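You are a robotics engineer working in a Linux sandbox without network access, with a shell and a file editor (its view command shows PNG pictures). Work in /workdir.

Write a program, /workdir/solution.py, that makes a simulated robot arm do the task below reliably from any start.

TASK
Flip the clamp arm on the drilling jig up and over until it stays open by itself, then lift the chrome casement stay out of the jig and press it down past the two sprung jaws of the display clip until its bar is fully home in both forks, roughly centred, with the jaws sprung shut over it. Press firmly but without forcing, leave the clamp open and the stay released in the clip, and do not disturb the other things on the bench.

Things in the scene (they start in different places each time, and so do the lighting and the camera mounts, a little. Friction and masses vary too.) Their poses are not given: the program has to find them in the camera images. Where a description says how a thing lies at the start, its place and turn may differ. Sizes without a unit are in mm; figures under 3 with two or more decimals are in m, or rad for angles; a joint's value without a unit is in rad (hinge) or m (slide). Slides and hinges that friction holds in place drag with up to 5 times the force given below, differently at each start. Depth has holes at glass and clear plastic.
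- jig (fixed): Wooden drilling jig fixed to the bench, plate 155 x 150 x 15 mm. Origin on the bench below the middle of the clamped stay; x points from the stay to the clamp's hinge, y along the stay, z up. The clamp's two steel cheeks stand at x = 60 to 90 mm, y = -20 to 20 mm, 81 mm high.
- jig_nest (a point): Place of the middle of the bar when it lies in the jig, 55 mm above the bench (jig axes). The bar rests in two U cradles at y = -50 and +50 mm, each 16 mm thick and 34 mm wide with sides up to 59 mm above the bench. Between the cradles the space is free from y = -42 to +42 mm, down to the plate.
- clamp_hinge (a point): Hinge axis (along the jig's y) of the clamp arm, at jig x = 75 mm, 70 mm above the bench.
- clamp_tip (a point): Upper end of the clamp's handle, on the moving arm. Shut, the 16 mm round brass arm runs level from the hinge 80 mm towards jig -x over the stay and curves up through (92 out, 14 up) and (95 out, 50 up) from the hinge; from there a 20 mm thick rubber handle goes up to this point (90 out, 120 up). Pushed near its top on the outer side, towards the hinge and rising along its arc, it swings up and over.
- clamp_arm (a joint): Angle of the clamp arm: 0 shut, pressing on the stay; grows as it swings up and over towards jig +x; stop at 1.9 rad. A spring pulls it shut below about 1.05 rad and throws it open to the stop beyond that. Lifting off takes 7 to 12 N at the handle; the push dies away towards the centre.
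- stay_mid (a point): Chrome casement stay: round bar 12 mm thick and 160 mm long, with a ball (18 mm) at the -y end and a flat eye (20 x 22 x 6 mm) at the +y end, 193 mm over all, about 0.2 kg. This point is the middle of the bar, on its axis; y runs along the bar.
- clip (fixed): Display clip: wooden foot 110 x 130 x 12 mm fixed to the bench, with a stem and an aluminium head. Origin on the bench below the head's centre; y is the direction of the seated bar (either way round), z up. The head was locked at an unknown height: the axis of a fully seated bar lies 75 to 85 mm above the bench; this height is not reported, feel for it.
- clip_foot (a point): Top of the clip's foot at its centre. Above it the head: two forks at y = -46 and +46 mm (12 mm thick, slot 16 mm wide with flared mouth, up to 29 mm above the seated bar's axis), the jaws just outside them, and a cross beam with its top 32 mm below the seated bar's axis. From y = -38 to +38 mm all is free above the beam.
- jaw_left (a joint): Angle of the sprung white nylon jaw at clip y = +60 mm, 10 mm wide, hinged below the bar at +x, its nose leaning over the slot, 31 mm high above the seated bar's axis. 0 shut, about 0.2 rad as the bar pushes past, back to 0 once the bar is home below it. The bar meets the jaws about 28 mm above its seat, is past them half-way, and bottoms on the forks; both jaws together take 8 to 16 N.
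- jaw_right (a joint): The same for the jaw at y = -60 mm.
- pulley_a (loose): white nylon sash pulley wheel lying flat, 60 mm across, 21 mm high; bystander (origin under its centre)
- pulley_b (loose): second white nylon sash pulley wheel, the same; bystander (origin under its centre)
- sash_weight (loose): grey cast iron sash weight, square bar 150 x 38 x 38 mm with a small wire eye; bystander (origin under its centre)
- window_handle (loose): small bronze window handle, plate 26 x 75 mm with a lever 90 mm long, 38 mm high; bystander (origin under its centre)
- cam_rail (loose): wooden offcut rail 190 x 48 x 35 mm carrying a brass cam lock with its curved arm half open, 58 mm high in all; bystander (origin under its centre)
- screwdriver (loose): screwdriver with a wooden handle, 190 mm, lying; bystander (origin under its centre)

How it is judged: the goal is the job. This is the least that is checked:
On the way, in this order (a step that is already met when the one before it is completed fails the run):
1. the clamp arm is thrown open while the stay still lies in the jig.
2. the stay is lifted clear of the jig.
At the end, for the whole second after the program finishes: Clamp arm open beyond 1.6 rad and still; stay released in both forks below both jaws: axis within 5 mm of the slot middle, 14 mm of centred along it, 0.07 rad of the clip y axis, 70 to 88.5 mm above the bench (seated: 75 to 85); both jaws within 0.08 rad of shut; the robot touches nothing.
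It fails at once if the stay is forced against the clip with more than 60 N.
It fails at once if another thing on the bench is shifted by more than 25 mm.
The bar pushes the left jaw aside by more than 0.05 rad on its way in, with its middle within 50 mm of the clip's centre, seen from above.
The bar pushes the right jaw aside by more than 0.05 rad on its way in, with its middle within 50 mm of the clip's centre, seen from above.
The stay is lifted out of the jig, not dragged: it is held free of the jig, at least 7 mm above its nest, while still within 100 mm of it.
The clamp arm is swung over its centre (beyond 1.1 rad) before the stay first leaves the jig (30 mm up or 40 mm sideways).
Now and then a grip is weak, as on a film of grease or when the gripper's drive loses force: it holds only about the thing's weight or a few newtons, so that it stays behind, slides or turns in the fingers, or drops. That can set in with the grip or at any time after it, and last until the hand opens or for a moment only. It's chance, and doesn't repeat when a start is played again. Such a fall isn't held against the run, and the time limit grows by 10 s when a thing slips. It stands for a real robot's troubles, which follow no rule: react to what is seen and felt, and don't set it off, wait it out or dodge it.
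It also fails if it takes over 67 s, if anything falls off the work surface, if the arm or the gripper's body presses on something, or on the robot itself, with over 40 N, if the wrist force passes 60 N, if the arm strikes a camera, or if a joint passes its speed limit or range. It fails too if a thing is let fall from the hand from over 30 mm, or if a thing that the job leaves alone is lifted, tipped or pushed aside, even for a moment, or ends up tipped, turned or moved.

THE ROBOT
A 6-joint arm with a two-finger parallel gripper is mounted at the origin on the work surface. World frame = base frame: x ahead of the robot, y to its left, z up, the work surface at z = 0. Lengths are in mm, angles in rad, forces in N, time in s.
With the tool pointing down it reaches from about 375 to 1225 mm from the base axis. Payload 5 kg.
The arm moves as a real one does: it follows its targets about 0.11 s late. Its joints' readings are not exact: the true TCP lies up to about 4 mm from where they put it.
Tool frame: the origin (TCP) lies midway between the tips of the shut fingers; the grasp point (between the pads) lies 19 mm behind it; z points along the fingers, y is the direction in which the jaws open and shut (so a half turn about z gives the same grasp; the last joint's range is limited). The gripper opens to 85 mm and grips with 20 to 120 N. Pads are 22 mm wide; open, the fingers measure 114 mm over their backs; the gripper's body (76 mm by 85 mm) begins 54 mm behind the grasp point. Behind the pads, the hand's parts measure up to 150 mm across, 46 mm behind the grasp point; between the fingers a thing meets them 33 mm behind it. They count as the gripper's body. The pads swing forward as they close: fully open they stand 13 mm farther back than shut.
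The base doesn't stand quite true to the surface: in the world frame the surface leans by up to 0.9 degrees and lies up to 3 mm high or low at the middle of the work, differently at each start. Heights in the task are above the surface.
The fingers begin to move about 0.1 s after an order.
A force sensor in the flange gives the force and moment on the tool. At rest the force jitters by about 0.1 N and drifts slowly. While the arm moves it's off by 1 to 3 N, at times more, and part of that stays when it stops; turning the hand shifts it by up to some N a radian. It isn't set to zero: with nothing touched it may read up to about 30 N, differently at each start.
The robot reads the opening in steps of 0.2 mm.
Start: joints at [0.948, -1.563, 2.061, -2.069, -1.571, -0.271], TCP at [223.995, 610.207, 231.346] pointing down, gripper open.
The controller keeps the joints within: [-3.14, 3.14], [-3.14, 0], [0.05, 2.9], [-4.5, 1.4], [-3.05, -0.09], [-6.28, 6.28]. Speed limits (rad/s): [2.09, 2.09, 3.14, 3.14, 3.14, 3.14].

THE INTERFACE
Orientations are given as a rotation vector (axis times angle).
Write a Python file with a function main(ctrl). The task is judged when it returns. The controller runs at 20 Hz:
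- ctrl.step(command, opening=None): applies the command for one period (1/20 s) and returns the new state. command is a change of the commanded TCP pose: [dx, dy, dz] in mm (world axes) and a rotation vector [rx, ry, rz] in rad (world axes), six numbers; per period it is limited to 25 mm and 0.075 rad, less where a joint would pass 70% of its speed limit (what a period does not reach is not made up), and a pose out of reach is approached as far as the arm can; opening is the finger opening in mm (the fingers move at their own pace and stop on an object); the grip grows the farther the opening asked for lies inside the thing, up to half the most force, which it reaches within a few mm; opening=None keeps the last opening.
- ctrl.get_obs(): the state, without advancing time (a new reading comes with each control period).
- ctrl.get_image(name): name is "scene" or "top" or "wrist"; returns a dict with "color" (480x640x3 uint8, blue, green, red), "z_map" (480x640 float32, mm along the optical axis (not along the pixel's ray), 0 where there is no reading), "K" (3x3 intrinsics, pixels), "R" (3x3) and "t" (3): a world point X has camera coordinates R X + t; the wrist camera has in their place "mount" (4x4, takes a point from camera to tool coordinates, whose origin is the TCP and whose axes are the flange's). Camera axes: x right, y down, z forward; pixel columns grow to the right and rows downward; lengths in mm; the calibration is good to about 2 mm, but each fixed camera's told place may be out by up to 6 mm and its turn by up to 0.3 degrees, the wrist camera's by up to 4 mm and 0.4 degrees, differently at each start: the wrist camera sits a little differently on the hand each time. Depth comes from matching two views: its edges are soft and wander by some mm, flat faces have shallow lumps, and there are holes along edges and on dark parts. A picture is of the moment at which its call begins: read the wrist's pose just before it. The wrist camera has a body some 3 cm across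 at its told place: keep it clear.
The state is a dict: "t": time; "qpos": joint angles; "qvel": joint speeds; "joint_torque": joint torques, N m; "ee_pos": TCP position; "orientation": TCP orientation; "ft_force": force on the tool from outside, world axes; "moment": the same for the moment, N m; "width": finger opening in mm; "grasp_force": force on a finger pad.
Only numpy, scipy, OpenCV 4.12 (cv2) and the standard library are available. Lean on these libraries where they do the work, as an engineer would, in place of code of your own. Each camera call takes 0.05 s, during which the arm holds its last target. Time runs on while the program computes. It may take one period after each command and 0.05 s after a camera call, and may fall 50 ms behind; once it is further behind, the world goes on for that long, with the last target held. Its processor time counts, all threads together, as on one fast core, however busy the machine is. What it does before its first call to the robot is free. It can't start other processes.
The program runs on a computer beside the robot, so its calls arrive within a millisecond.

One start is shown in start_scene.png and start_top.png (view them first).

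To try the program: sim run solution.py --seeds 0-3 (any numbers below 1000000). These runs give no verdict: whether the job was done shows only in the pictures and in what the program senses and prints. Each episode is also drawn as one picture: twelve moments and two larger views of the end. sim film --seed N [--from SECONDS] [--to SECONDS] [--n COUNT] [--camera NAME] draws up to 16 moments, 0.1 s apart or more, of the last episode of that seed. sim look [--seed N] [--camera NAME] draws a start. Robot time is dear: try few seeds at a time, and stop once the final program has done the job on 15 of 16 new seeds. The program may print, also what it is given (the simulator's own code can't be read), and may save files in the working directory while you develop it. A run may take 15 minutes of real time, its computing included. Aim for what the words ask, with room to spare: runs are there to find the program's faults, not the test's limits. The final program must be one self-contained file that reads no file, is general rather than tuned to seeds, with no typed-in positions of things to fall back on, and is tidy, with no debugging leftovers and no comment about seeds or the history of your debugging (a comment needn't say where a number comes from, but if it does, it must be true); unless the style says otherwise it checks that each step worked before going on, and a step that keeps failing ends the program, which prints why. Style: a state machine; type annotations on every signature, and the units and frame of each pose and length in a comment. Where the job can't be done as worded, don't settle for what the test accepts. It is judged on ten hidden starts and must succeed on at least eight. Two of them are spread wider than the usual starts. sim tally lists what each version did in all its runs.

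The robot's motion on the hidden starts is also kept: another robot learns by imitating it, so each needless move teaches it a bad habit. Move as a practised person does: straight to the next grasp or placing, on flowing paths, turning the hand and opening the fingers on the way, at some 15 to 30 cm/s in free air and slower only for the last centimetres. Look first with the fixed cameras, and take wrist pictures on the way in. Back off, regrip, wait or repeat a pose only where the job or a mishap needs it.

View /workdir/start_scene.png

View /workdir/start_top.png

```bash
cd /workdir; ls -la; sim --help; sim run --help; sim film --help; sim look --help; nproc; python3 -V; python3 -c "import matplotlib"
```

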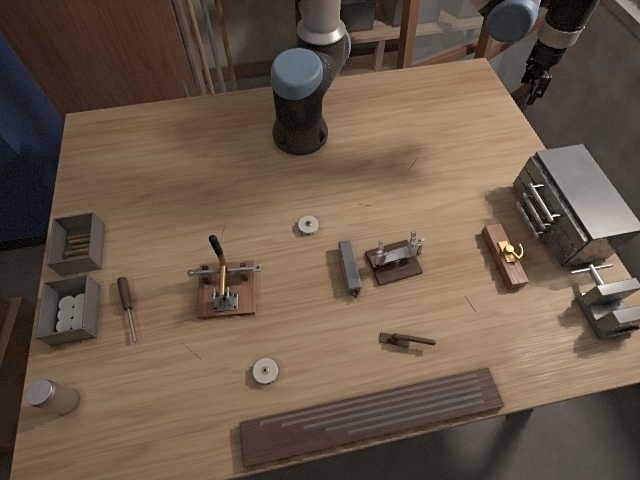

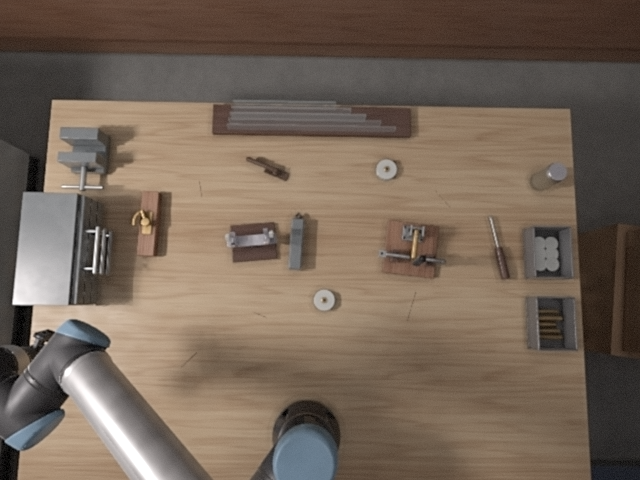

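```text
total 812
drwxr-xr-x  3 agent agent   4096 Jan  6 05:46 .
drwxr-xr-x 23 root  root    4096 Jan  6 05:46 ..
drwxr-xr-x  2 agent agent   4096 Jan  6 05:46 pics
-rw-r--r--  1 agent agent 416847 Jan  1  1970 start_scene.png
-rw-r--r--  1 agent agent 399274 Jan  1  1970 start_top.png
usage: sim [-h] {run,look,film,tally} ...

positional arguments:
  {run,look,film,tally}

options:
  -h, --help            show this help message and exit
usage: sim run [-h] [--seeds SEEDS] [--film] program

positional arguments:
  program

options:
  -h, --help     show this help message and exit
  --seeds SEEDS
  --film
usage: sim film [-h] [--seed SEED] [--from START] [--to STOP] [--n N]
                [--camera CAMERA]

options:
  -h, --help       show this help message and exit
  --seed SEED
  --from START
  --to STOP
  --n N
  --camera CAMERA
usage: sim look [-h] [--seed SEED] [--camera CAMERA]

options:
  -h, --help       show this help message and exit
  --seed SEED
  --camera CAMERA
4
Python 3.13.15
Traceback (most recent call last):
  File "<string>", line 1, in <module>
    import matplotlib
ModuleNotFoundError: No module named 'matplotlib'
```

```bash
cd /workdir; mkdir -p dev data; cat > dev/cap.py <<'E'
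import numpy as np, pickle, time, os
def main(ctrl):
    o=ctrl.get_obs()
    d={n:ctrl.get_image(n) for n in ("scene","top","wrist")}
    d['obs']=o
    n=len([f for f in os.listdir('/workdir/data') if f.startswith('cap')])
    pickle.dump(d,open(f'/workdir/data/cap{n}.pkl','wb'))
    print(n,o)
    for k in ("scene","top","wrist"): print(k,{a:b for a,b in d[k].items() if a not in('color','z_map')})
E
sim run dev/cap.py --seeds 0; ls data pics
```

```text
seed 0: ran (1.45 s)
  peaks (forces smoothed over 0.04 s; joint_speed as a share of its limit): {'wrist_N': 0.02, 'joint_speed': 0.0}
  printed:
    0 {'t': 0.0, 'qpos': array([ 0.94799806, -1.5633009 ,  2.06120381, -2.06879928, -1.57079933,
           -0.27100533]), 'qvel': array([ 1.61651871e-03, -1.16560033e-03, -4.47140175e-03, -9.44272965e-04,
           -4.50537499e-03, -7.06148440e-05]), 'joint_torque': array([ 1.11173289e-02, -4.25973802e+01, -4.12314150e+01, -4.11858564e+00,
           -1.03156875e-02,  9.01407726e-03]), 'ee_pos': array([223.99440837, 610.20425746, 231.34425684]), 'orientation': array([-2.57587176e+00, -1.79841545e+00, -1.49794059e-04]), 'ft_force': array([  6.55478923,  12.33183172, -20.63881891]), 'moment': array([ 0.3042063 , -0.38784388, -0.13451815]), 'grasp_force': 0.0, 'width': 85.47}
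    scene {'K': array([[406.83155493,   0.        , 318.41980641],
           [  0.        , 406.83155493, 243.36187655],
           [  0.        ,   0.        ,   1.        ]]), 'R': array([[ 0.20919528,  0.97779513,  0.01241017],
           [ 0.85222773, -0.17607793, -0.49265045],
           [-0.47952605,  0.11363644, -0.8701388 ]]), 't': array([ -86.5782509 , -382.40562725, 1416.0117188 ])}
    top {'K': array([[496.42344661,   0.        , 316.60143826],
           [  0.        , 496.42344661, 236.59021643],
           [  0.        ,   0.        ,   1.        ]]), 'R': array([[-0.00732618, -0.99994863, -0.00700455],
           [-0.99023588,  0.00822981, -0.13915877],
           [ 0.13920927,  0.00591666, -0.99024531]]), 't': array([ -34.35593351,  545.19666271, 1400.83082443])}
    wrist {'K': array([[416.53546595,   0.        , 319.56126828],
           [  0.        , 416.53546595, 243.38897816],
           [  0.        ,   0.        ,   1.        ]]), 'mount': array([[ 6.08708185e-04, -9.61195971e-01, -2.75865791e-01,
             7.07740153e+01],
           [ 9.99999717e-01,  7.07349476e-04, -2.58072790e-04,
            -4.75389476e+00],
           [ 4.43192048e-04, -2.75865556e-01,  9.61196129e-01,
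            -1.42223919e+02],
           [ 0.00000000e+00,  0.00000000e+00,  0.00000000e+00,
             1.00000000e+00]])}
1 run
data:
cap0.pkl

pics:
```

```bash
cd /workdir; sim run dev/cap.py --seeds 1-11 | grep -E "^seed"; ls data pics; cat > dev/v.py <<'E'
import pickle,cv2,numpy as np
ims=[]
for i in range(12):
    d=pickle.load(open(f'data/cap{i}.pkl','rb')); ims.append(d['top']['color'][60:400])
cv2.imwrite('dev/a.png',np.vstack([np.hstack(ims[i:i+3]) for i in range(0,12,3)]))
E
python3 dev/v.py
```

View /workdir/dev/a.png

```text
seed 1: ran (1.45 s)
seed 2: ran (1.45 s)
seed 3: ran (1.45 s)
seed 4: ran (1.45 s)
seed 5: ran (1.45 s)
seed 6: ran (1.45 s)
seed 7: ran (1.45 s)
seed 8: ran (1.45 s)
seed 9: ran (1.45 s)
seed 10: ran (1.45 s)
seed 11: ran (1.45 s)
data:
cap0.pkl
cap1.pkl
cap10.pkl
cap11.pkl
cap2.pkl
cap3.pkl
cap4.pkl
cap5.pkl
cap6.pkl
cap7.pkl
cap8.pkl
cap9.pkl

pics:
```

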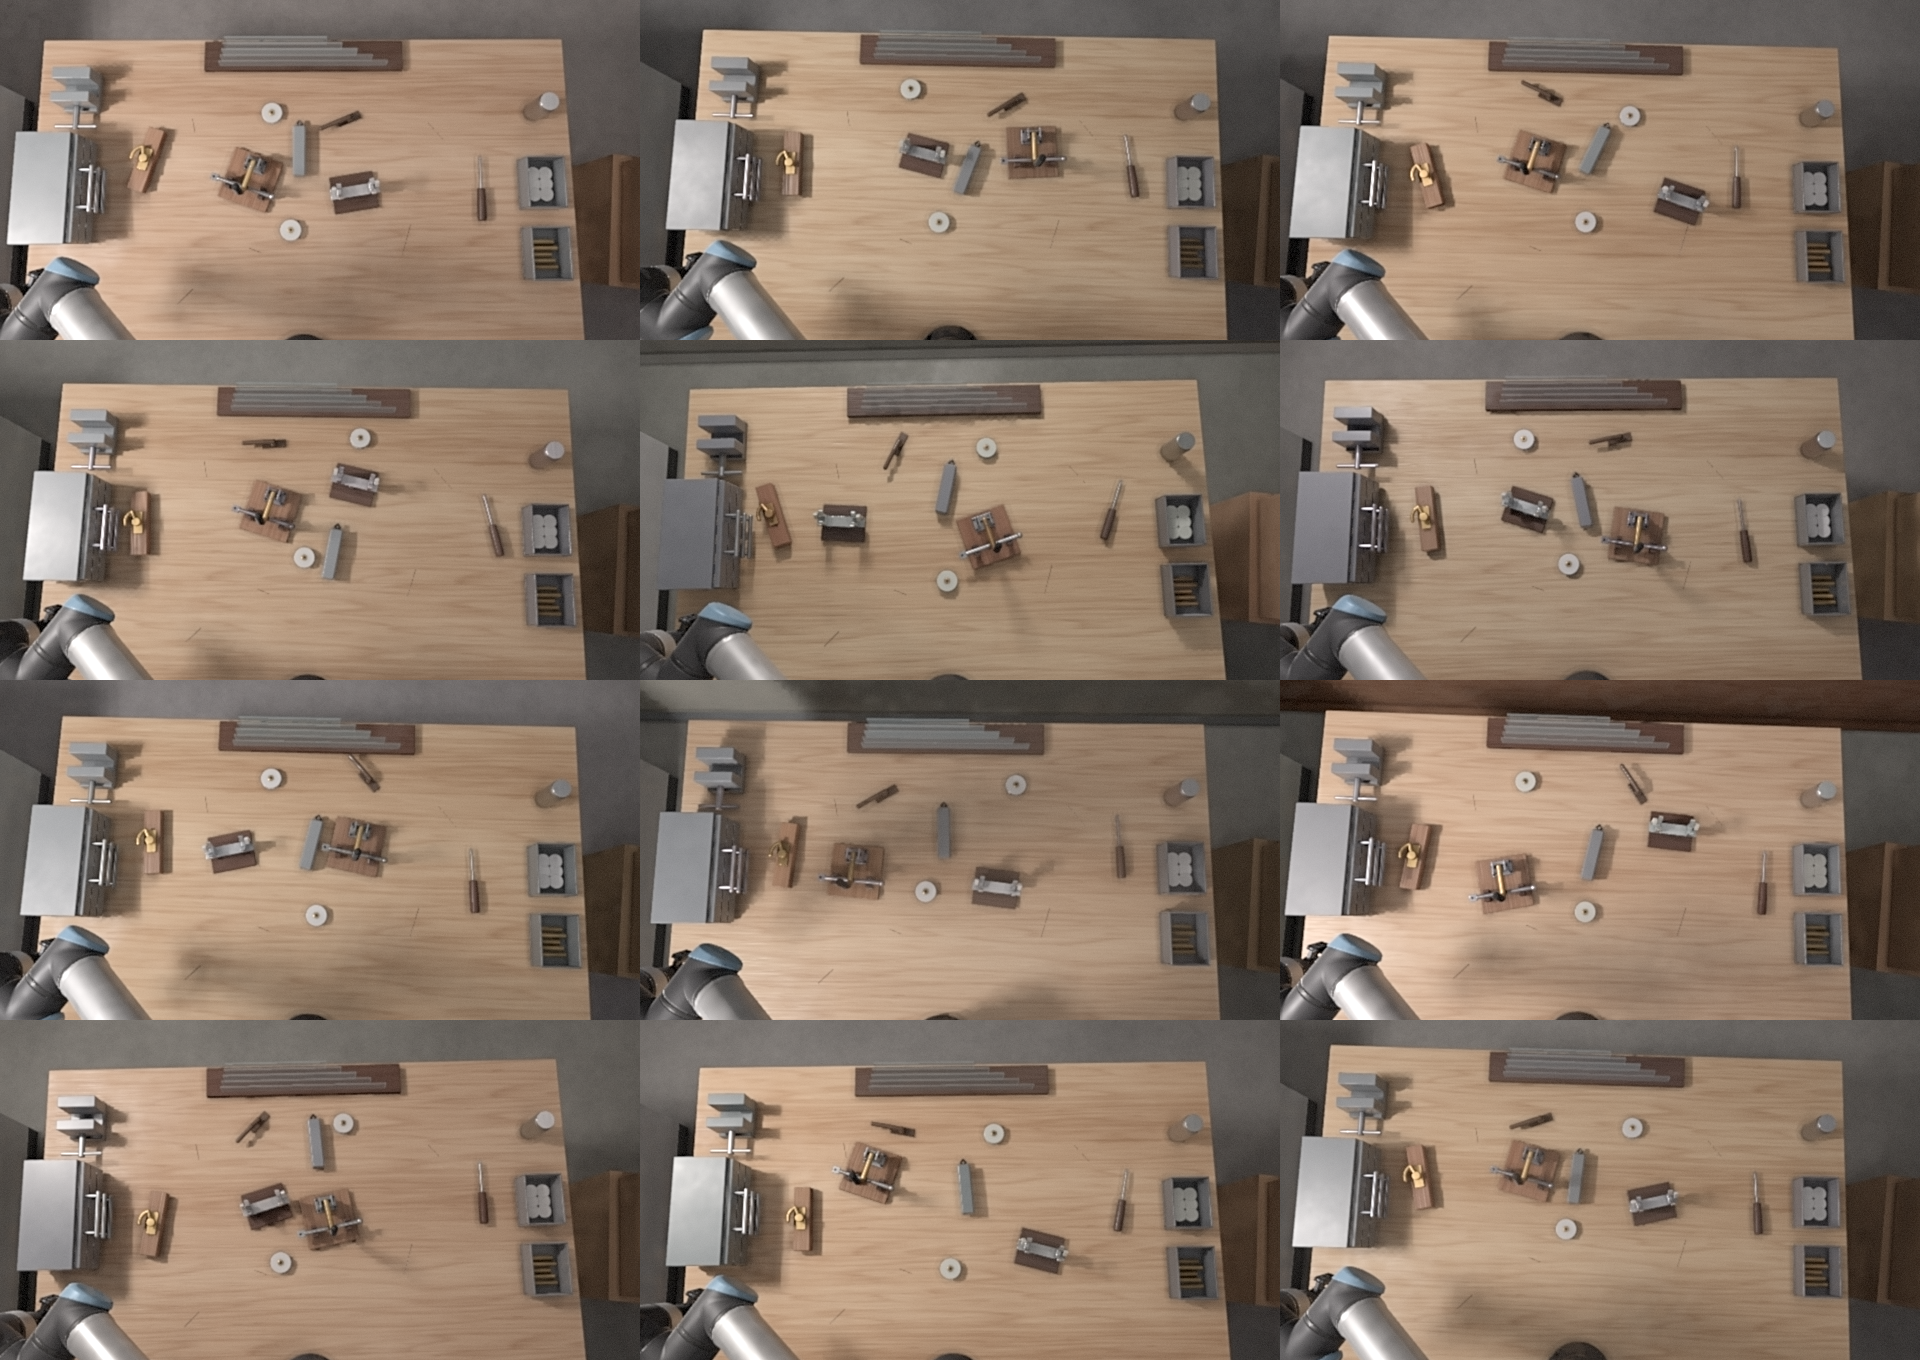

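```bash
cd /workdir; cat > dev/lib.py <<'E'
import pickle,cv2,numpy as np
from scipy.spatial.transform import Rotation as Rot
def cloud(im,obs=None):
    z=im['z_map'];K=im['K'];v,u=np.mgrid[:480,:640]
    P=np.stack([(u-K[0,2])/K[0,0]*z,(v-K[1,2])/K[1,1]*z,z],-1)
    if 'R' in im: W=(P-im['t'])@im['R']
    else:
        M=im['mount'];R=Rot.from_rotvec(obs['orientation']).as_matrix()
        W=(P@M[:3,:3].T+M[:3,3])@R.T+obs['ee_pos']
    return W,z>0
def hcol(W,ok,hi=120):
    c=cv2.applyColorMap(np.clip((W[...,2]+10)/(hi+10)*255,0,255).astype(np.uint8),cv2.COLORMAP_TURBO);c[~ok]=0;return c
E
cat > dev/v.py <<'E'
from lib import *
rows=[]
for i in (0,9):
    d=pickle.load(open(f'data/cap{i}.pkl','rb'))
    for n in('top','scene'):
        W,ok=cloud(d[n]); s=np.s_[170:330,170:430] if n=='top' else np.s_[190:350,190:450]
        rows.append(cv2.resize(np.hstack([d[n]['color'][s],hcol(W,ok,200)[s]]),None,fx=3,fy=3,interpolation=cv2.INTER_NEAREST))
cv2.imwrite('dev/a.png',np.vstack(rows))
E
python3 dev/v.py
```

View /workdir/dev/a.png

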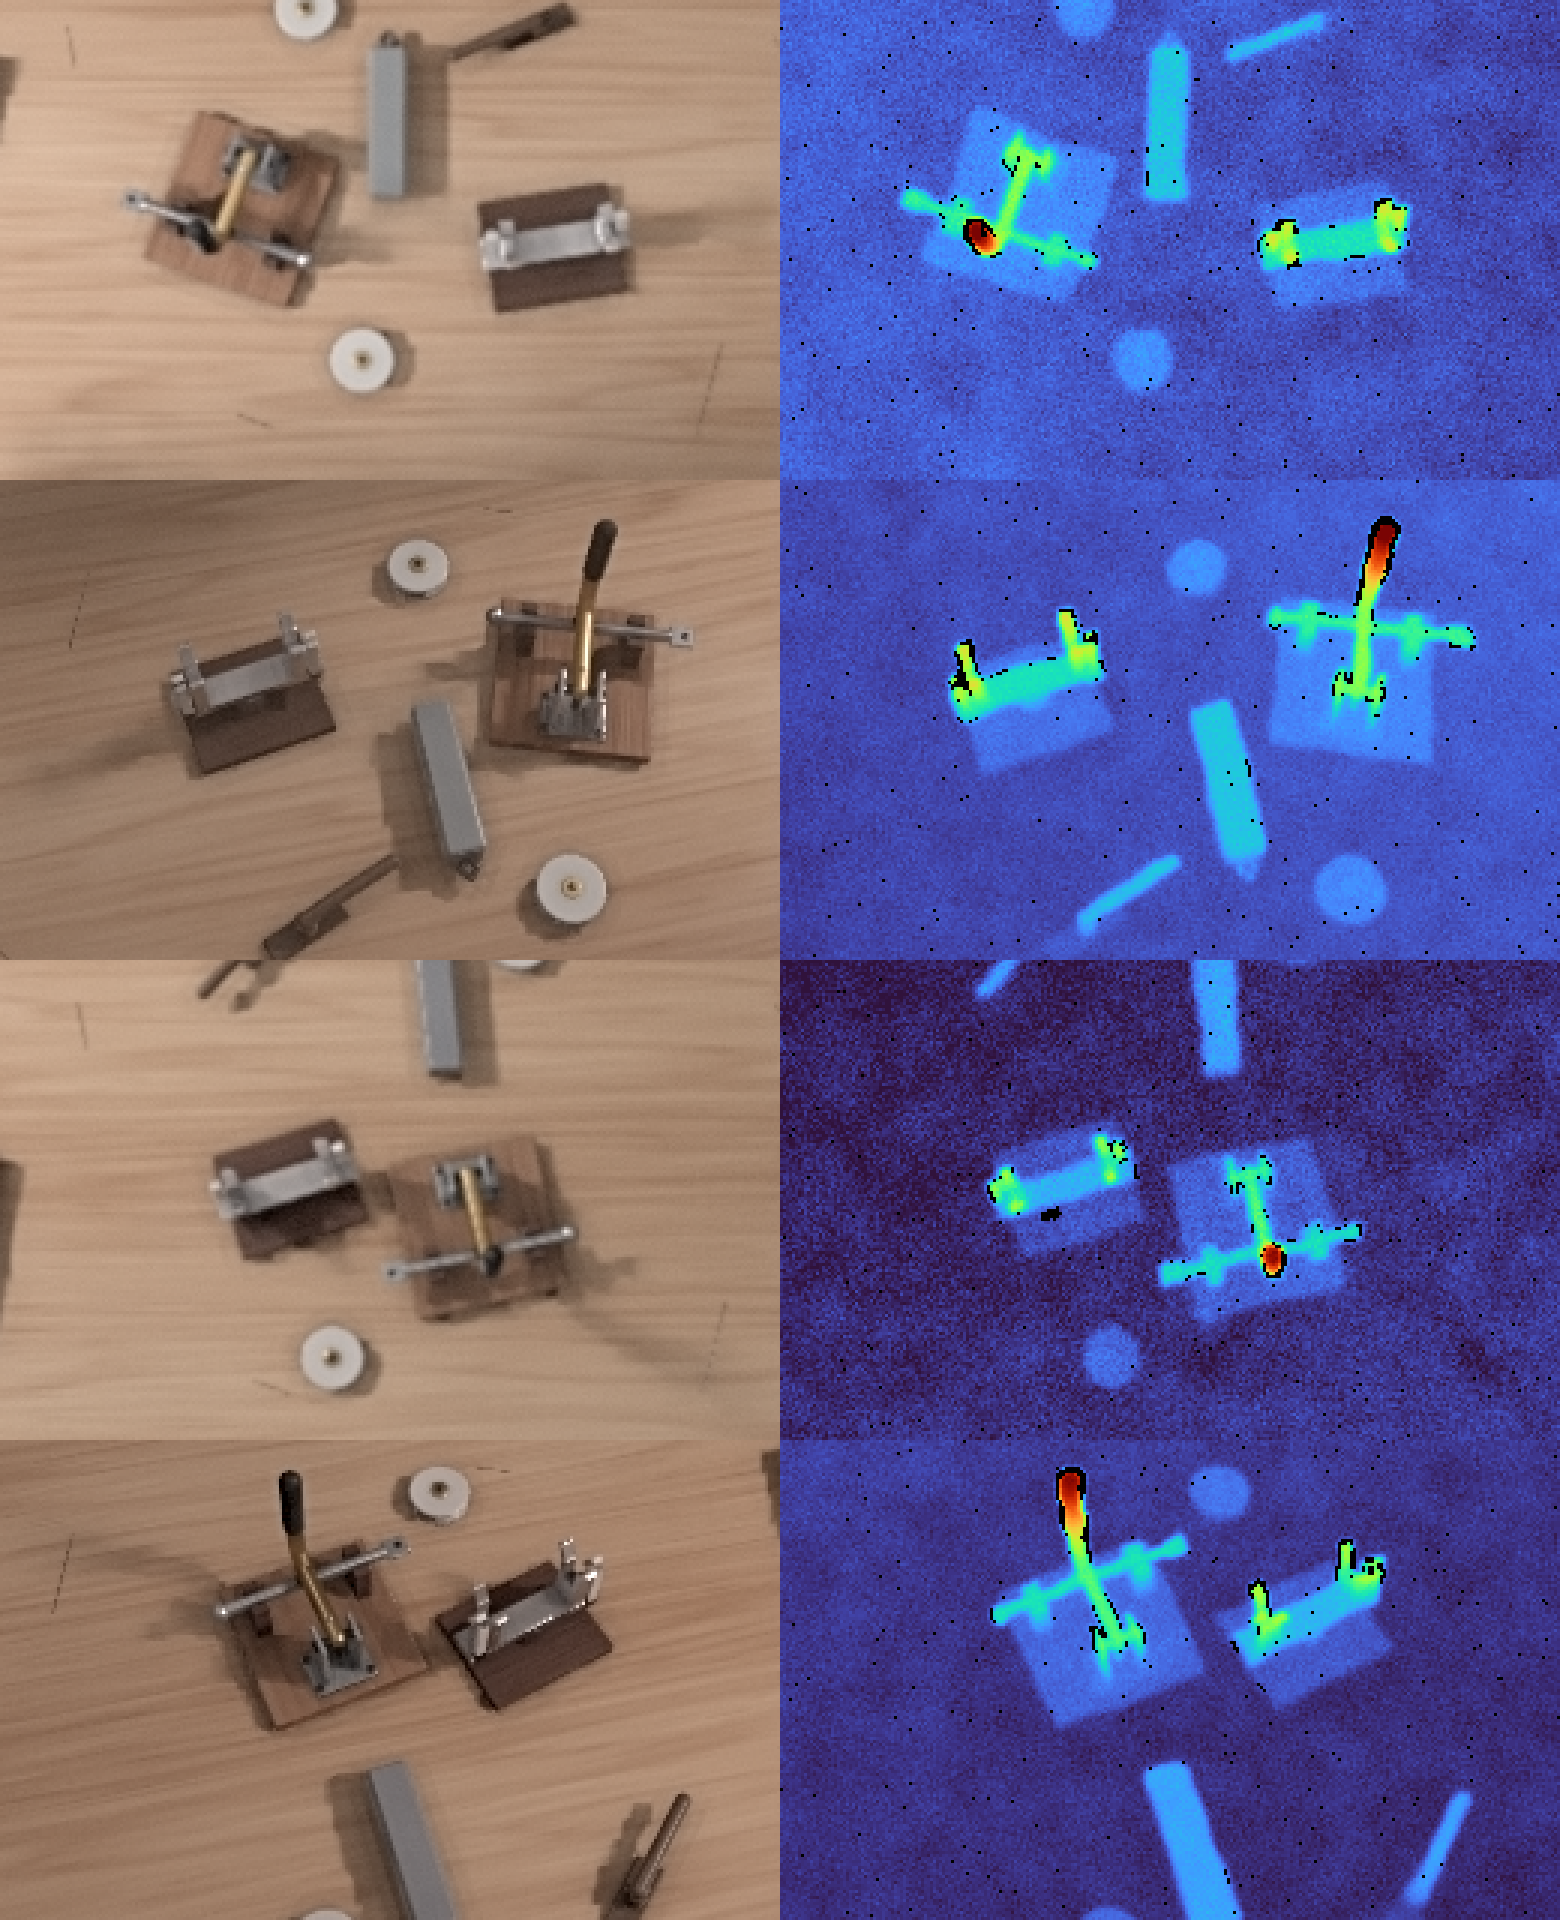

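```bash
cd /workdir; cat > dev/coarse.py <<'E'
import sys; sys.path.insert(0,'/workdir/dev')
from lib import *
import time
X0,X1,Y0,Y1,C=250,1000,-600,600,5.
def plane(P):
    Q=P[np.abs(P[:,2])<25][::20]
    for tol in (12,6,4):
        A=np.c_[Q[:,:2],np.ones(len(Q))];c=np.linalg.lstsq(A,Q[:,2],rcond=None)[0];Q=Q[np.abs(A@c-Q[:,2])<tol]
    return c
def pts(im):
    W,ok=cloud(im);P=W[ok];P=P[(P[:,0]>X0)&(P[:,0]<X1)&(P[:,1]>Y0)&(P[:,1]<Y1)]
    c=plane(P);P[:,2]-=P[:,:2]@c[:2]+c[2];return P,c
def hmap(P):
    H=np.zeros((int((X1-X0)/C),int((Y1-Y0)/C)),np.float32)
    np.maximum.at(H,(((P[:,0]-X0)/C).astype(int),((P[:,1]-Y0)/C).astype(int)),P[:,2]);return H
JIG=[(-35,120,-75,75,15),(-8,8,-97,97,61),(-17,17,42,58,59),(-17,17,-58,-42,59),(60,90,-20,20,81),(-10,75,-10,10,78),(-28,-6,-11,11,190)]
CLIP=[(-55,55,-65,65,12),(-20,20,-66,66,48),(-20,20,40,65,105),(-20,20,-65,-40,105)]
def match(H,B,yaws):
    n=28;g=np.arange(-n,n+1)*C;gx,gy=np.meshgrid(g,g,indexing='ij');best=(-1e18,)
    H=np.minimum(H,120)
    for a in yaws:
        x=np.cos(a)*gx+np.sin(a)*gy;y=-np.sin(a)*gx+np.cos(a)*gy;T=np.zeros_like(x,np.float32)
        for b in B:T[(x>=b[0])&(x<=b[1])&(y>=b[2])&(y<=b[3])]=min(b[4],120)
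        r=cv2.matchTemplate(H,T,cv2.TM_CCOEFF_NORMED);i,j=np.unravel_index(r.argmax(),r.shape)
        if r[i,j]>best[0]:best=(float(r[i,j]),X0+(i+n+.5)*C,Y0+(j+n+.5)*C,float(a))
    return best
def find(d):
    P,c=pts(d['top']);H=hmap(P[P[:,2]<220])
    return match(H,JIG,np.radians(np.arange(-180,180,6))),match(H,CLIP,np.radians(np.arange(-90,90,6))),c
if __name__=='__main__':
  for i in range(12):
    d=pickle.load(open(f'data/cap{i}.pkl','rb'));t=time.time();r=find(d);print(i,np.round(r[0],2),np.round(r[1],2),np.round(r[2],4),np.round(pts(d['scene'])[1],4),round(time.time()-t,2))
E
python3 dev/coarse.py
cat > dev/ex.py <<'E'
import sys; sys.path.insert(0,'/workdir/dev')
from coarse import *
def main(ctrl):
    d={n:ctrl.get_image(n) for n in('top','scene')};J,Cl,c=find(d);o=ctrl.get_obs()
    p=o['ee_pos'].copy();R=Rot.from_rotvec(o['orientation']);shots=[]
    def go(F,l,op):
        nonlocal p,R
        a=F[3];t=np.array([F[1],F[2],0])+Rot.from_euler('z',a).apply(l);Rt=Rot.from_euler('z',a+np.pi/2)*Rot.from_euler('x',np.pi)
        n=int(max(np.linalg.norm(t-p)/10,(Rt*R.inv()).magnitude()/.04,6));dp=(t-p)/n;dr=(Rt*R.inv()).as_rotvec()/n
        for _ in range(n):ctrl.step(np.r_[dp,dr],op)
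        for _ in range(10):o=ctrl.step(np.zeros(6),op)
        p=t;R=Rt;print(t,o['ee_pos']);shots.append((o,ctrl.get_image('wrist')))
    go(J,[-70,60,250],0);go(J,[-60,0,230],0);go(J,[-60,0,175],0);go(J,[-60,0,240],30)
    go(Cl,[0,0,240],12);go(Cl,[0,0,160],12);go(Cl,[0,0,125],12);go(Cl,[0,-70,130],85);go(Cl,[-60,-50,130],85);go(Cl,[60,-50,130],85)
    pickle.dump((J,Cl,c,shots,d),open('/workdir/data/ex.pkl','wb'))
E
sim run dev/ex.py --seeds 0
cat > dev/v.py <<'E'
from lib import *
J,Cl,c,shots,d=pickle.load(open('data/ex.pkl','rb'))
r=[np.hstack([im['color'],hcol(*cloud(im,o),200)]) for o,im in shots]
cv2.imwrite('dev/a.png',np.vstack(r[:4]));cv2.imwrite('dev/b.png',np.vstack(r[4:7]));cv2.imwrite('dev/c.png',np.vstack(r[7:]))
E
python3 dev/v.py
```

View /workdir/dev/a.png

View /workdir/dev/b.png

View /workdir/dev/c.png

```text
0 [ 8.500e-01  5.125e+02  1.675e+02 -3.100e-01] [ 8.700e-01  5.025e+02 -1.475e+02  2.100e-01] [1.0000e-04 9.2000e-03 9.4259e+00] [-5.20000e-03  1.20000e-02  1.14331e+01] 0.23
1 [   0.82  572.5  -232.5     0.  ] [ 7.700e-01  5.925e+02  8.750e+01 -2.100e-01] [ 1.4100e-02  7.0000e-04 -7.7842e+00] [ 1.61000e-02  2.50000e-03 -1.27332e+01] 0.17
2 [ 8.200e-01  5.625e+02  1.575e+02 -3.100e-01] [ 8.700e-01  4.825e+02 -2.875e+02 -3.100e-01] [ 0.0045  0.0107 -0.7831] [ 1.6000e-03  1.4500e-02 -2.7486e+00] 0.17
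3 [ 8.400e-01  5.425e+02  1.375e+02 -3.100e-01] [ 8.400e-01  6.575e+02 -1.275e+02 -1.000e-01] [-8.6000e-03 -8.0000e-04  1.1795e+00] [-1.31000e-02 -3.60000e-03  1.58925e+01] 0.17
4 [ 8.700e-01  4.525e+02 -1.275e+02  3.100e-01] [  0.85 532.5  317.5    0.  ] [-1.5200e-02  3.5000e-03  8.4448e+00] [-1.300e-02  5.000e-04  4.899e+00] 0.17
5 [ 8.500e-01  4.525e+02 -1.475e+02 -2.100e-01] [ 8.300e-01  5.625e+02  1.725e+02 -3.100e-01] [-1.7000e-03  1.3500e-02 -3.9739e+00] [-0.003   0.0101  2.7858] 0.17
6 [ 7.600e-01  5.525e+02 -1.225e+02 -2.100e-01] [8.600e-01 5.575e+02 2.425e+02 2.100e-01] [ 0.0116  0.0116 -6.1067] [0.0043 0.013  2.4308] 0.17
7 [ 8.300e-01  4.775e+02  2.625e+02 -1.000e-01] [ 8.500e-01  4.575e+02 -1.575e+02 -1.000e-01] [-1.0800e-02  4.0000e-04  6.7596e+00] [-8.70000e-03  4.60000e-03  1.02687e+01] 0.17
8 [8.500e-01 4.275e+02 2.125e+02 2.100e-01] [ 8.500e-01  6.275e+02 -2.675e+02 -1.000e-01] [-6.6000e-03 -3.0000e-03  9.8982e+00] [-0.0029 -0.0043 -2.7999] 0.17
9 [ 8.300e-01  4.625e+02 -7.250e+01  2.100e-01] [7.900e-01 5.375e+02 1.225e+02 3.100e-01] [-0.009  -0.0058  2.1988] [-8.4000e-03 -8.0000e-04  3.5637e+00] 0.17
10 [ 8.300e-01  5.875e+02  2.575e+02 -3.100e-01] [  0.79 562.5  -42.5   -1.57] [ 0.0026 -0.0058 -2.1821] [ 2.9000e-03 -5.7000e-03 -9.6137e+00] 0.17
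11 [ 8.100e-01  5.675e+02  1.725e+02 -2.100e-01] [ 8.700e-01  5.075e+02 -2.025e+02  2.100e-01] [-0.0121  0.0095  6.8964] [-0.0076  0.0088  5.4954] 0.11
seed 0: ran (13.5 s)
  peaks (forces smoothed over 0.04 s; joint_speed as a share of its limit): {'wrist_N': 2.42, 'joint_speed': 0.22}
  printed:
    [464.46706352 246.19458058 250.        ] [464.47329755 246.18554693 249.99803321]
    [455.43660902 186.04101966 230.        ] [455.43985027 186.03419625 229.99881953]
    [455.43660902 186.04101966 175.        ] [455.43394976 186.0389322  174.99295443]
    [455.43660902 186.04101966 240.        ] [455.44211642 186.03962687 240.00347713]
    [ 507.5 -147.5  240. ] [ 507.49978993 -147.50426759  239.99393988]
    [ 507.5 -147.5  160. ] [ 507.49763431 -147.49612772  159.9892106 ]
    [ 507.5 -147.5  125. ] [ 507.50015464 -147.50052047  124.99361685]
    [ 514.81699243 -217.11653268  130.        ] [ 514.81794973 -217.12276349  129.99549352]
    [ 453.05510944 -203.49780256  130.        ] [ 453.05747744 -203.5016408   130.00649089]
    [ 572.39773689 -190.95438697  130.        ] [ 572.39993736 -190.9507457   129.99219923]
seed 0 drawn, picture: /workdir/pics/film_13_0.png
1 run
```

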